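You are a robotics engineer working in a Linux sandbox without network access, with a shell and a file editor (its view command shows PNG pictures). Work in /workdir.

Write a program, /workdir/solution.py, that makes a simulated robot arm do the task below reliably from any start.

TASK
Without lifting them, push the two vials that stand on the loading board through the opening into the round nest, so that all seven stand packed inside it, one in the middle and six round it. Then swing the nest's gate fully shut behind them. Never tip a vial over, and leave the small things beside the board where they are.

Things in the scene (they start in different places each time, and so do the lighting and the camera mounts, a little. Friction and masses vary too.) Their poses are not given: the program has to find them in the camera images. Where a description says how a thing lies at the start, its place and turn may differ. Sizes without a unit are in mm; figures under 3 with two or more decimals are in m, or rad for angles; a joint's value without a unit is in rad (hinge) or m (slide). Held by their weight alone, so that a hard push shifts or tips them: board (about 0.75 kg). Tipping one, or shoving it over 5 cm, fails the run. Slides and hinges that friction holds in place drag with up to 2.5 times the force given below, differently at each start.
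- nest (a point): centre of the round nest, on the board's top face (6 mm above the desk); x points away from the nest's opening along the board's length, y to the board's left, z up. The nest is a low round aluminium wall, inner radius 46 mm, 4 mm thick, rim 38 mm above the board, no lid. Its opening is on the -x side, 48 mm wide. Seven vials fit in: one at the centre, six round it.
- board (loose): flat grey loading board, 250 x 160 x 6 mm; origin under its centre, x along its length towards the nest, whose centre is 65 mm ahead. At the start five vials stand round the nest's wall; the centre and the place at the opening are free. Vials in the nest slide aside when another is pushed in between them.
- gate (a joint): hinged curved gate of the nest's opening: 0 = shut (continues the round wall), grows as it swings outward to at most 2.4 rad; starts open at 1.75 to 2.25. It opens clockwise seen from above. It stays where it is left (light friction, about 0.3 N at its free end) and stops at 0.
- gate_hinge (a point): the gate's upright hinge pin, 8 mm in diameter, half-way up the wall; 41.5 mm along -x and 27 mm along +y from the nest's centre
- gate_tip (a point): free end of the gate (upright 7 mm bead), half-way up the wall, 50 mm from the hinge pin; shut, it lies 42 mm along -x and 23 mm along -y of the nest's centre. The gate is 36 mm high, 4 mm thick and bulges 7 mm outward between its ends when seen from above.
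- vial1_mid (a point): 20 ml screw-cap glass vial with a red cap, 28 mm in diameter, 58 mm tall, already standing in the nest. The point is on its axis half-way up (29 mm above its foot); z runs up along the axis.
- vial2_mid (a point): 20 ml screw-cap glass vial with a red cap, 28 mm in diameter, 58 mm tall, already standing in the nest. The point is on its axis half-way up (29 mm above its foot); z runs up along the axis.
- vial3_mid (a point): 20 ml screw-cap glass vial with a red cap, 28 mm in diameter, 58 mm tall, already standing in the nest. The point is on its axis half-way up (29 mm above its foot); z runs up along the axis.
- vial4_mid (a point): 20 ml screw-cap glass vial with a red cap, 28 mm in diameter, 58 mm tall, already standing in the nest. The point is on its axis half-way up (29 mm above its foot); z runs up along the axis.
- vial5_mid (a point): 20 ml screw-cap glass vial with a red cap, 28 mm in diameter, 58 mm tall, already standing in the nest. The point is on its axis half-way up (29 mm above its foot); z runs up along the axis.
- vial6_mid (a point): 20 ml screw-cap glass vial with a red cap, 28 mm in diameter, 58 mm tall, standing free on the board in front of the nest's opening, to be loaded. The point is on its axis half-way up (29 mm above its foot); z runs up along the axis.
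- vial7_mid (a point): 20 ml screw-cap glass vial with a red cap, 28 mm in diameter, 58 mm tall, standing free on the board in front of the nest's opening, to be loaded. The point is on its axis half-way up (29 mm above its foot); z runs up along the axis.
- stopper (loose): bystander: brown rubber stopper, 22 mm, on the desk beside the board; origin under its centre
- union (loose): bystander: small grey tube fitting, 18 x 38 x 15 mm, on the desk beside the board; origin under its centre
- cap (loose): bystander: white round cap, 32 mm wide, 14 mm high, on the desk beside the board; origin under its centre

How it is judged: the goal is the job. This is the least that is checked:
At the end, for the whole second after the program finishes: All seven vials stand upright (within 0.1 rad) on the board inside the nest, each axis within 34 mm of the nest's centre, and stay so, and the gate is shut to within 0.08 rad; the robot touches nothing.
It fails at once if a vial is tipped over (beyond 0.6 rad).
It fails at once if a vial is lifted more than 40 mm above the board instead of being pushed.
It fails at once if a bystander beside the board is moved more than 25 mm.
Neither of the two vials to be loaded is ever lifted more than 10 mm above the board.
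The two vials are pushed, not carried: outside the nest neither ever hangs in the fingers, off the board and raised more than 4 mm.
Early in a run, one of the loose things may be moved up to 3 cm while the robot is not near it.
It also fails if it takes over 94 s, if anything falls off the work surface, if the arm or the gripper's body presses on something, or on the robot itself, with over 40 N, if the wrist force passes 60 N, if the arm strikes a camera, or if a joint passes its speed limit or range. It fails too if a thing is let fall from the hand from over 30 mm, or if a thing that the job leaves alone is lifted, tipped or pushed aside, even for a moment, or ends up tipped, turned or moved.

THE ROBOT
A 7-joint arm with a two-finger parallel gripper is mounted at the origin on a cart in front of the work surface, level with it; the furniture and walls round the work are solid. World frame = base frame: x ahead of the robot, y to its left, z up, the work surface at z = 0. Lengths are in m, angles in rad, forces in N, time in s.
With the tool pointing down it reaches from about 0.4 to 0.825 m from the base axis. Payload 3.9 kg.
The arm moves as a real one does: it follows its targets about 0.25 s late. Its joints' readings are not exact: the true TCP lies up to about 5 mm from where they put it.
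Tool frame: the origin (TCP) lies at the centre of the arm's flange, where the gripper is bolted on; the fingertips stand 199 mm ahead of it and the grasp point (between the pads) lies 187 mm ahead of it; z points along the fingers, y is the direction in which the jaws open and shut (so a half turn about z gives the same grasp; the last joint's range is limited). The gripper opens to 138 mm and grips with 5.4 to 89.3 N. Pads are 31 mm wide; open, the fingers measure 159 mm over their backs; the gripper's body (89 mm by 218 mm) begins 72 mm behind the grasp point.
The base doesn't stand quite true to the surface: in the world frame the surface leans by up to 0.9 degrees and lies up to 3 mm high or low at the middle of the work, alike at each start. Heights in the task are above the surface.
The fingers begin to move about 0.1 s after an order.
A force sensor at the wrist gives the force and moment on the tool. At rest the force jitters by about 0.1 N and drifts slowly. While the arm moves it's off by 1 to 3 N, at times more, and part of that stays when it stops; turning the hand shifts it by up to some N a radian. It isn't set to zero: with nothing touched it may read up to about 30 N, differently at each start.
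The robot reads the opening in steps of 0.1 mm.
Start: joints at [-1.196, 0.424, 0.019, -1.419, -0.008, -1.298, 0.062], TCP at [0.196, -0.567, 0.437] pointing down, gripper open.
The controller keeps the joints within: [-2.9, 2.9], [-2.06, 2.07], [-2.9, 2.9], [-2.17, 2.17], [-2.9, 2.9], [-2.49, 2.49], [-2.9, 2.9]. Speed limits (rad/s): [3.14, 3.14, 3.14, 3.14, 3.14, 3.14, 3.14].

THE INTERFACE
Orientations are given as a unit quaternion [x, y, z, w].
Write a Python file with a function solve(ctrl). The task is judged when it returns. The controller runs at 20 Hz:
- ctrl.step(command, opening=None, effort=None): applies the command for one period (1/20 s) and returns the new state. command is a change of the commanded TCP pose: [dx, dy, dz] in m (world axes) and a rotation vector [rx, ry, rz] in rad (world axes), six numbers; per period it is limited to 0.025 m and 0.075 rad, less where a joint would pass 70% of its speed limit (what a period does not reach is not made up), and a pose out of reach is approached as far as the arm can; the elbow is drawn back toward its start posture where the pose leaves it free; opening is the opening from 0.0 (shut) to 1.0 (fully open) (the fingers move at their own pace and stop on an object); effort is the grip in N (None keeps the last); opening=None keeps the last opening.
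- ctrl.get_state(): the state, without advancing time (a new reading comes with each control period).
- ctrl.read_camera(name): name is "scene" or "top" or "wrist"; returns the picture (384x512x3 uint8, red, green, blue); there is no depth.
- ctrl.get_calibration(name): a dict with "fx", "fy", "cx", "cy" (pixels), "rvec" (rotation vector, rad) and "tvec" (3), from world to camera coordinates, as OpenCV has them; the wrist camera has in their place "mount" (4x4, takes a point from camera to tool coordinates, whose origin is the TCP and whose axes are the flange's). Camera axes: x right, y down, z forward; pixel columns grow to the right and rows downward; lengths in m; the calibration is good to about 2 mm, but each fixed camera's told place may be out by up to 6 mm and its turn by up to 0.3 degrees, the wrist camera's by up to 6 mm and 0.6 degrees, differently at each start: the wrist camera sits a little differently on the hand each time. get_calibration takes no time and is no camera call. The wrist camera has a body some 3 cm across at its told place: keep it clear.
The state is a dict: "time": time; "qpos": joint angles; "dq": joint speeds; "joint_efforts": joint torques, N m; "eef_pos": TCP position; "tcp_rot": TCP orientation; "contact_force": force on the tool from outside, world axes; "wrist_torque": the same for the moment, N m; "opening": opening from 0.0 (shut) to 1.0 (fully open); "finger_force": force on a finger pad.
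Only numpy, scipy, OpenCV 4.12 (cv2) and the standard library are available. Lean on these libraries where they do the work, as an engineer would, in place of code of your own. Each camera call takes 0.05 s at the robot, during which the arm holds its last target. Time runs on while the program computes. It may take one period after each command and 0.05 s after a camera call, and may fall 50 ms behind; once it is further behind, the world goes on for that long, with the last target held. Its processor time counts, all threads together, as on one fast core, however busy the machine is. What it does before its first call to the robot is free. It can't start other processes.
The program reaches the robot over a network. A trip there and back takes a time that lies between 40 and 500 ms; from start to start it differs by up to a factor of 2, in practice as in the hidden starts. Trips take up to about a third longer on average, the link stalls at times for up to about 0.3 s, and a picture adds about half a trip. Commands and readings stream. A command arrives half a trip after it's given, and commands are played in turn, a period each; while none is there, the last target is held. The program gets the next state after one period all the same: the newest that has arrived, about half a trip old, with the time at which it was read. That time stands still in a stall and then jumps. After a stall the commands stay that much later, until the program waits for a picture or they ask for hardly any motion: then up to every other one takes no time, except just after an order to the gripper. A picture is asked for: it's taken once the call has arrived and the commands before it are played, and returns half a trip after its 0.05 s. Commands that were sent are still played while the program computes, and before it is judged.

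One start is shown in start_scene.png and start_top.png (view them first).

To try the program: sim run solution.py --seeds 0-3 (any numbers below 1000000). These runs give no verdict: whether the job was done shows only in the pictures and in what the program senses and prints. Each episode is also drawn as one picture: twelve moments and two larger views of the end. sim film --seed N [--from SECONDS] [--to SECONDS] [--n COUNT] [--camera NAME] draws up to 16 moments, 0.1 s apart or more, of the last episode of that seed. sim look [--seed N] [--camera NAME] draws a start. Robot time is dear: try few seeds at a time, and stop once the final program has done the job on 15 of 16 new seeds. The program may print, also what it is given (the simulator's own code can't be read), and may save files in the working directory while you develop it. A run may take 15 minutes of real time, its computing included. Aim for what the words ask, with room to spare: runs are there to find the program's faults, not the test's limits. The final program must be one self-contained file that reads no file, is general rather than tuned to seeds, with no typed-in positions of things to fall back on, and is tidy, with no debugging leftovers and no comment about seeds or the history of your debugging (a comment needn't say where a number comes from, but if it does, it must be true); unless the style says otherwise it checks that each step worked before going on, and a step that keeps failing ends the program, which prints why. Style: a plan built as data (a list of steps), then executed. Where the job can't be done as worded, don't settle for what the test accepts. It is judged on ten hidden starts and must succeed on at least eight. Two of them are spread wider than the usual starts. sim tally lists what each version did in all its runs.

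View /workdir/start_scene.png

View /workdir/start_top.png

```bash
cd /workdir; ls -la; sim --help; sim run --help; sim film --help; sim look --help; nproc; python3 -V
```

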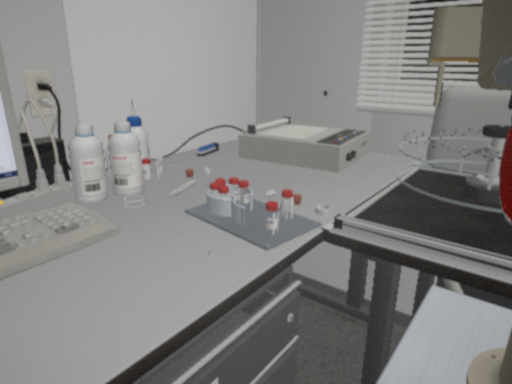

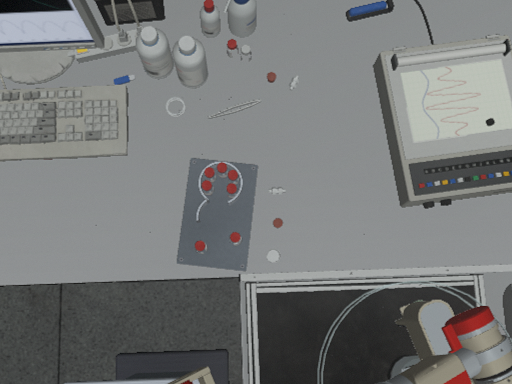

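```text
total 548
drwxr-xr-x  3 agent agent   4096 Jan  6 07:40 .
drwxr-xr-x 23 root  root    4096 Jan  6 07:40 ..
drwxr-xr-x  2 agent agent   4096 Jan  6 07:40 pics
-rw-r--r--  1 agent agent 280758 Jan  1  1970 start_scene.png
-rw-r--r--  1 agent agent 263340 Jan  1  1970 start_top.png
usage: sim [-h] {run,look,film,tally} ...

positional arguments:
  {run,look,film,tally}

options:
  -h, --help            show this help message and exit
usage: sim run [-h] [--seeds SEEDS] [--film] program

positional arguments:
  program

options:
  -h, --help     show this help message and exit
  --seeds SEEDS
  --film
usage: sim film [-h] [--seed SEED] [--from START] [--to STOP] [--n N]
                [--camera CAMERA]

options:
  -h, --help       show this help message and exit
  --seed SEED
  --from START
  --to STOP
  --n N
  --camera CAMERA
usage: sim look [-h] [--seed SEED] [--camera CAMERA]

options:
  -h, --help       show this help message and exit
  --seed SEED
  --camera CAMERA
4
Python 3.13.15
```

```bash
cd /workdir; cat > probe.py <<'E'
import numpy as np, cv2, pickle, time
def solve(ctrl):
    s=ctrl.get_state(); print(s)
    d={'s':s}
    for n in ['scene','top','wrist']:
        d[n]=ctrl.read_camera(n); d[n+'_c']=ctrl.get_calibration(n); print(n,d[n+'_c'], ctrl.get_state()['time'])
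    pickle.dump(d,open('probe_%d.pkl'%int(time.time()*1000),'wb'))
E
sim run probe.py --seeds 0-1; for i in 2 3 4 5; do sim look --seed $i --camera top; done; ls . pics
```

```text
seed 0: ran (2.28 s)
  peaks (forces smoothed over 0.04 s; joint_speed as a share of its limit): {'wrist_N': 2.84, 'joint_speed': 0.01}
  printed:
    {'time': 0.0, 'qpos': array([-1.19754257,  0.43350781,  0.02615312, -1.42742666, -0.00379672,
           -1.29352513,  0.06475428]), 'dq': array([-0.00229945, -0.03593276, -0.00648852,  0.03684657, -0.01148476,
            0.00888722, -0.00059063]), 'joint_efforts': array([ -0.69175931, -28.74566832,  -1.10174378,  11.97081509,
            -0.77959508,  -0.23721979,   0.05907427]), 'eef_pos': array([ 0.19913322, -0.56677974,  0.42819132]), 'tcp_rot': array([ 0.81460257, -0.57997299, -0.00347912, -0.00647139]), 'contact_force': array([  7.15203386,  13.69398292, -22.93408908]), 'wrist_torque': array([ 0.44239839, -0.02543895,  0.12037149]), 'finger_force': 0.0, 'opening': 1.0000436109899693}
    scene {'fx': 377.9138503858942, 'fy': 377.9138503858942, 'cx': 256.64545571181986, 'cy': 189.02833234188336, 'rvec': array([ 0.67743413, -2.14745473,  1.58405649]), 'tvec': array([0.26298523, 0.19621463, 0.33966829])} 0.225
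    top {'fx': 593.9854990587654, 'fy': 593.9854990587654, 'cx': 253.0999654108503, 'cy': 186.25606461142223, 'rvec': array([ 2.13016581, -2.12197061,  0.21979032]), 'tvec': array([-0.24651832,  0.55566395,  1.25850081])} 0.5583
    wrist {'fx': 319.4777380525756, 'fy': 319.4777380525756, 'cx': 255.37418362239725, 'cy': 195.68997011128528, 'mount': array([[-1.76471268e-04, -9.75043051e-01, -2.22015805e-01,
             6.53540167e-02],
           [ 9.99999940e-01, -1.06102652e-04, -3.28880209e-04,
             8.54076060e-03],
           [ 2.97115897e-04, -2.22015850e-01,  9.75043011e-01,
             1.97761516e-02],
           [ 0.00000000e+00,  0.00000000e+00,  0.00000000e+00,
             1.00000000e+00]])} 0.8917
seed 1: ran (2.4 s)
  peaks (forces smoothed over 0.04 s; joint_speed as a share of its limit): {'wrist_N': 2.84, 'joint_speed': 0.01}
  printed:
    {'time': 0.0, 'qpos': array([-1.19753523,  0.43351454,  0.02614288, -1.42743397, -0.00379465,
           -1.29350571,  0.06473977]), 'dq': array([-0.00191339, -0.03495231, -0.00145166,  0.03913046, -0.01115336,
            0.00688329,  0.00016572]), 'joint_efforts': array([ -0.68429035, -28.6900922 ,  -1.07502631,  12.03697227,
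            -0.73008856,  -0.21587466,   0.05820409]), 'eef_pos': array([ 0.19913378, -0.56678115,  0.4281847 ]), 'tcp_rot': array([ 0.81460604, -0.57996815, -0.00347738, -0.00646912]), 'contact_force': array([  2.02483202, -13.09211007,  -5.9148697 ]), 'wrist_torque': array([ 0.03238797, -0.0173573 ,  0.02859097]), 'finger_force': 0.0, 'opening': 1.0000436109899693}
    scene {'fx': 377.9138503858942, 'fy': 377.9138503858942, 'cx': 256.64545571181986, 'cy': 189.02833234188336, 'rvec': array([ 0.74029159, -2.13020159,  1.56871722]), 'tvec': array([0.2922369 , 0.20289788, 0.33721731])} 0.2417
    top {'fx': 593.9854990587654, 'fy': 593.9854990587654, 'cx': 253.0999654108503, 'cy': 186.25606461142223, 'rvec': array([ 2.12158115, -2.15985425,  0.19822148]), 'tvec': array([-0.25205275,  0.52908369,  1.26611864])} 0.625
    wrist {'fx': 319.4777380525756, 'fy': 319.4777380525756, 'cx': 255.37418362239725, 'cy': 195.68997011128528, 'mount': array([[-1.76471268e-04, -9.75043051e-01, -2.22015805e-01,
             6.53540067e-02],
           [ 9.99999940e-01, -1.06102652e-04, -3.28880209e-04,
             8.54203925e-03],
           [ 2.97115897e-04, -2.22015850e-01,  9.75043011e-01,
             1.97806257e-02],
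           [ 0.00000000e+00,  0.00000000e+00,  0.00000000e+00,
             1.00000000e+00]])} 0.9833
2 run
picture: /workdir/pics/look_1.png
picture: /workdir/pics/look_2.png
picture: /workdir/pics/look_3.png
picture: /workdir/pics/look_4.png
.:
pics
probe.py
probe_1799221313428.pkl
probe_1799221313543.pkl
start_scene.png
start_top.png

pics:
look_1.png
look_2.png
look_3.png
look_4.png
```

```bash
cd /workdir; cat > v.py <<'E'
import cv2,numpy as np,pickle,glob
from scipy.spatial.transform import Rotation as R
ims=[cv2.imread(f'pics/look_{i}.png') for i in range(1,5)]
print(ims[0].shape)
cv2.imwrite('a.png',np.vstack([np.hstack(ims[:2]),np.hstack(ims[2:])]))
d=pickle.load(open(sorted(glob.glob('probe_*.pkl'))[0],'rb'))
for n in ['scene','top']:
    c=d[n+'_c'];Rm=R.from_rotvec(c['rvec']).as_matrix();print(n,-Rm.T@c['tvec'],Rm)
print(R.from_quat(d['s']['tcp_rot']).as_matrix())
cv2.imwrite('b.png',np.hstack([cv2.resize(d['top'][130:300,140:320,::-1],None,fx=4.5176,fy=4.5176,interpolation=cv2.INTER_CUBIC)[:768],cv2.resize(d['wrist'][...,::-1],None,fx=2,fy=2)]))
E
python3 v.py
```

View /workdir/a.png

View /workdir/b.png

```text
(384, 512, 3)
scene [0.04953737 0.36809619 0.29169711] [[-0.80891198 -0.58748593 -0.02284056]
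 [-0.15162551  0.2459937  -0.9573384 ]
 [ 0.56804148 -0.77093928 -0.28806511]]
top [ 0.30478448 -0.22751884  1.34487903] [[ 0.00254225 -0.99990473  0.01356725]
 [-0.98145826 -0.00509519 -0.19160828]
 [ 0.19165915 -0.01282858 -0.9813777 ]]
[[ 0.32723844 -0.94494001  0.00183826]
 [-0.94484995 -0.32717889  0.0145788 ]
 [-0.01317465 -0.00650763 -0.99989203]]
```

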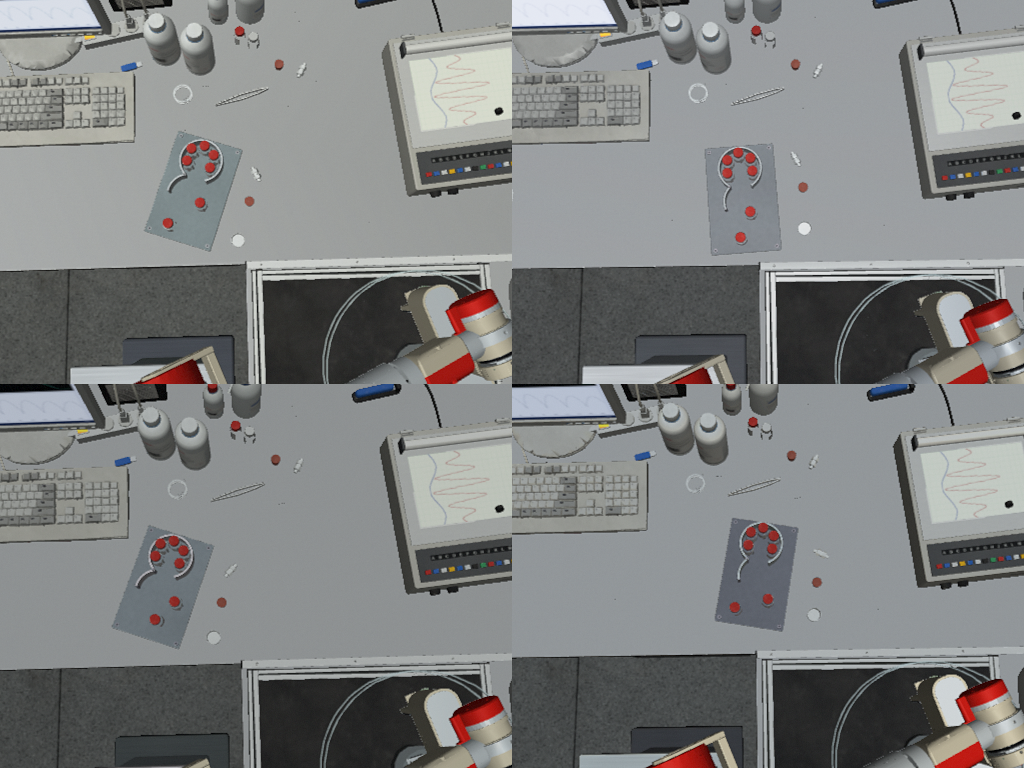

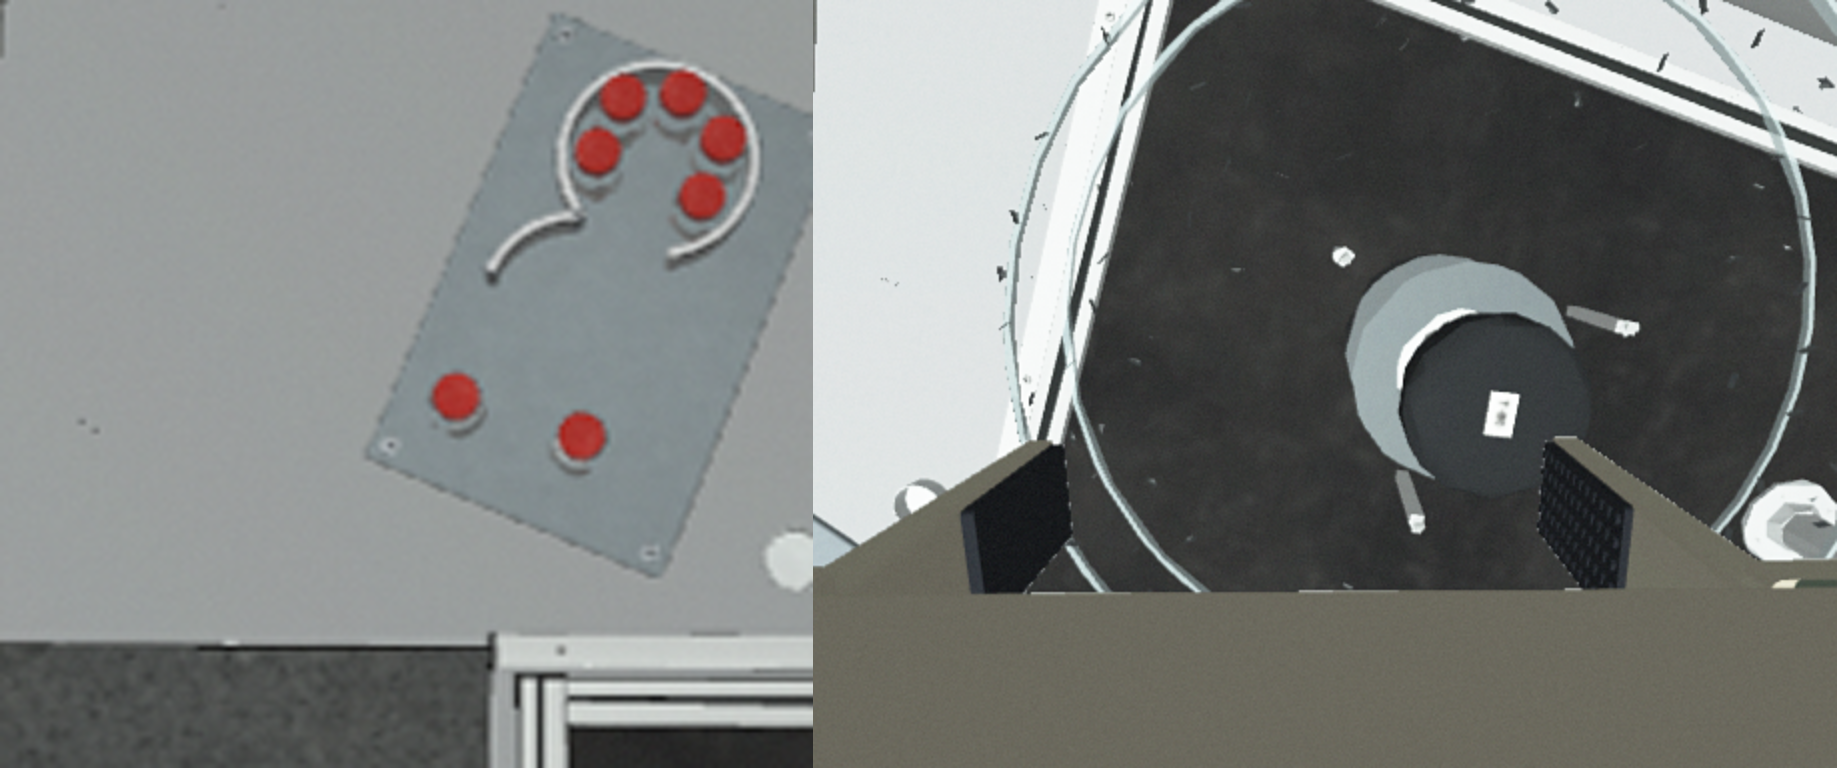

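```bash
cd /workdir; rm probe_*.pkl; mkdir -p data; cat > probe.py <<'E'
import numpy as np, cv2, pickle, time
from scipy.spatial.transform import Rotation as R
def solve(ctrl):
    log=[];shots=[]
    for i in range(10): s=ctrl.step(np.zeros(6))
    cur=[s['eef_pos'].copy(),R.from_quat(s['tcp_rot'])]
    def shot(tag,n='wrist'):
        im=ctrl.read_camera(n); shots.append(dict(tag=tag,cam=n,im=im,c=ctrl.get_calibration(n),s=ctrl.get_state())); return im
    def move(p,yaw,T,op=None,hold=20):
        Rt=R.from_euler('z',yaw)*R.from_euler('x',np.pi)
        dp=np.array(p)-cur[0];dr=(Rt*cur[1].inv()).as_rotvec()
        u=np.linspace(0,1,int(T*20)+1);u=u*u*(3-2*u)
        p0=cur[0].copy()
        for k,a in enumerate(np.diff(u)):
            s=ctrl.step(np.r_[dp*a,dr*a],op);log.append((p0+dp*u[k+1],s))
        cur[:]=[np.array(p),Rt]
        for i in range(hold):
            s=ctrl.step(np.zeros(6),op);log.append((cur[0],s))
        print(np.round(s['eef_pos']-p,4),np.round((R.from_quat(s['tcp_rot'])*Rt.inv()).as_rotvec(),4),s['opening'],s['time'],s['qpos'].round(2))
    im=shot('top','top');c=ctrl.get_calibration('top')
    f=im.astype(int);m=((f[...,0]>2*f[...,1])&(f[...,0]>90)).astype(np.uint8)
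    m[:110]=0;m[270:]=0;m[:,330:]=0
    v,u=np.nonzero(m);Rm=R.from_rotvec(c['rvec']).as_matrix();o=-Rm.T@c['tvec']
    d=Rm.T@np.array([(u.mean()-c['cx'])/c['fx'],(v.mean()-c['cy'])/c['fy'],1]);P=o+d*(0.064-o[2])/d[2];print(P)
    x,y=P[:2]
    move([x-0.05,y,0.33],0,3);shot('over');shot('s1','scene')
    move([x-0.05,y,0.33],0,.1,0.5);shot('half')
    move([x-0.05,y,0.33],0,.1,0.1);shot('near');shot('s2','scene')
    move([x-0.04,y,0.285],0,1,0.0);shot('low');shot('s3','scene')
    move([x-0.04,y,0.285],-0.9,1.5,0.1);shot('lowyaw');shot('s4','scene')
    move([x-0.04,y,0.33],0.6,2,1.0);shot('yaw');shot('s5','scene')
    if not __import__('os').path.exists('data/side'):
        open('data/side','w')
        move([0.35,0.15,0.42],0.6,3,0.1);shot('s6','scene')
        move([0.35,0.15,0.42],-0.9,2,0.1);shot('s7','scene')
    pickle.dump((shots,log),open('data/p_%d.pkl'%int(time.time()*1000),'wb'))
E
sed -i 's/\[0.35,0.15,0.42\]/[0.33,0.10,0.42]/' probe.py
sim run probe.py --seeds 2-3
cat > v.py <<'E'
import cv2,numpy as np,pickle,glob
fs=sorted(glob.glob('data/p_*.pkl'))
for f in fs:
    sh,log=pickle.load(open(f,'rb'))
    if len(sh)>13: break
w=[s['im'][...,::-1] for s in sh if s['cam']=='wrist']
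cv2.imwrite('a.png',np.vstack([np.hstack(w[:3]),np.hstack(w[3:6])]))
w=[s['im'][...,::-1] for s in sh if s['cam']=='scene'][-6:]
cv2.imwrite('b.png',np.vstack([np.hstack(w[:3]),np.hstack(w[3:6])]))
E
python3 v.py
```

View /workdir/a.png

View /workdir/b.png

```text
seed 2: ran (21.17 s)
  peaks (forces smoothed over 0.04 s; joint_speed as a share of its limit): {'wrist_N': 2.84, 'joint_speed': 0.31}
  printed:
    [ 0.57602044 -0.12833419  0.064     ]
    [-0.0053 -0.0072  0.0102] [-0.0102 -0.0149 -0.0136] 1.0000436109899693 4.7333 [-0.34  0.36  0.2  -1.78 -0.09 -1.   -0.09]
    [-0.003  -0.0004  0.0102] [-0.0067 -0.0161 -0.0004] 0.49952027911033575 6.9417 [-0.27  0.37  0.12 -1.76 -0.06 -1.   -0.13]
    [-0.003  -0.0004  0.0102] [-0.0067 -0.0162 -0.0004] 0.1003052769297863 8.5 [-0.23  0.38  0.07 -1.75 -0.03 -1.   -0.15]
    [-0.0034 -0.0003  0.01  ] [-0.0066 -0.0152 -0.0004] 0.0030091583078935887 11.4083 [-0.19  0.45  0.02 -1.77 -0.01 -0.91 -0.17]
    [-0.0018 -0.0007  0.0091] [-0.017  -0.0038 -0.001 ] 0.1003052769297863 14.7917 [-0.06  0.49 -0.16 -1.73  0.08 -0.92  0.65]
    [-0.0038 -0.0002  0.0116] [ 0.0027 -0.0182  0.0005] 1.0000436109899693 18.725 [-0.28  0.38  0.13 -1.73 -0.05 -1.01 -0.73]
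seed 3: ran (28.27 s)
  peaks (forces smoothed over 0.04 s; joint_speed as a share of its limit): {'wrist_N': 2.84, 'joint_speed': 0.36}
  printed:
    [ 0.5523722  -0.20192806  0.064     ]
    [-0.0065 -0.0068  0.0101] [-0.0101 -0.0132 -0.0141] 1.0000436109899693 4.775 [-0.47  0.37  0.17 -1.77 -0.08 -1.   -0.25]
    [-0.0031 -0.0003  0.01  ] [-0.0065 -0.0152 -0.0003] 0.49952027911033575 6.6583 [-0.4   0.37  0.11 -1.76 -0.05 -1.   -0.28]
    [-0.0031 -0.0004  0.01  ] [-0.0067 -0.0157 -0.0005] 0.1003052769297863 8.175 [-0.37  0.38  0.06 -1.75 -0.03 -1.   -0.3 ]
    [-0.0034 -0.0003  0.0098] [-0.0064 -0.0147 -0.0006] 0.0030091583078935887 10.9333 [-0.33  0.45  0.01 -1.77 -0.01 -0.9  -0.31]
    [-0.0015 -0.0009  0.0088] [-0.0165 -0.0033 -0.0009] 0.1003052769297863 14.2917 [-0.2   0.49 -0.16 -1.73  0.08 -0.92  0.51]
    [-0.0037 -0.0001  0.0118] [ 0.002  -0.0184  0.0003] 1.0000436109899693 18.2333 [-0.41  0.38  0.13 -1.73 -0.05 -1.01 -0.87]
    [-0.0042 -0.0043  0.0094] [ 0.0032 -0.0153 -0.0108] 0.1003052769297863 23.0167 [ 0.3  -0.08  0.08 -2.06  0.   -1.15 -0.21]
    [-0.0031 -0.0004  0.01  ] [-0.0162 -0.0043 -0.0009] 0.1003052769297863 26.45 [ 0.4  -0.06 -0.   -2.04 -0.02 -1.16  1.31]
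seed 2 drawn, picture: /workdir/pics/film_4_2.png
seed 3 drawn, picture: /workdir/pics/film_4_3.png
2 run
```

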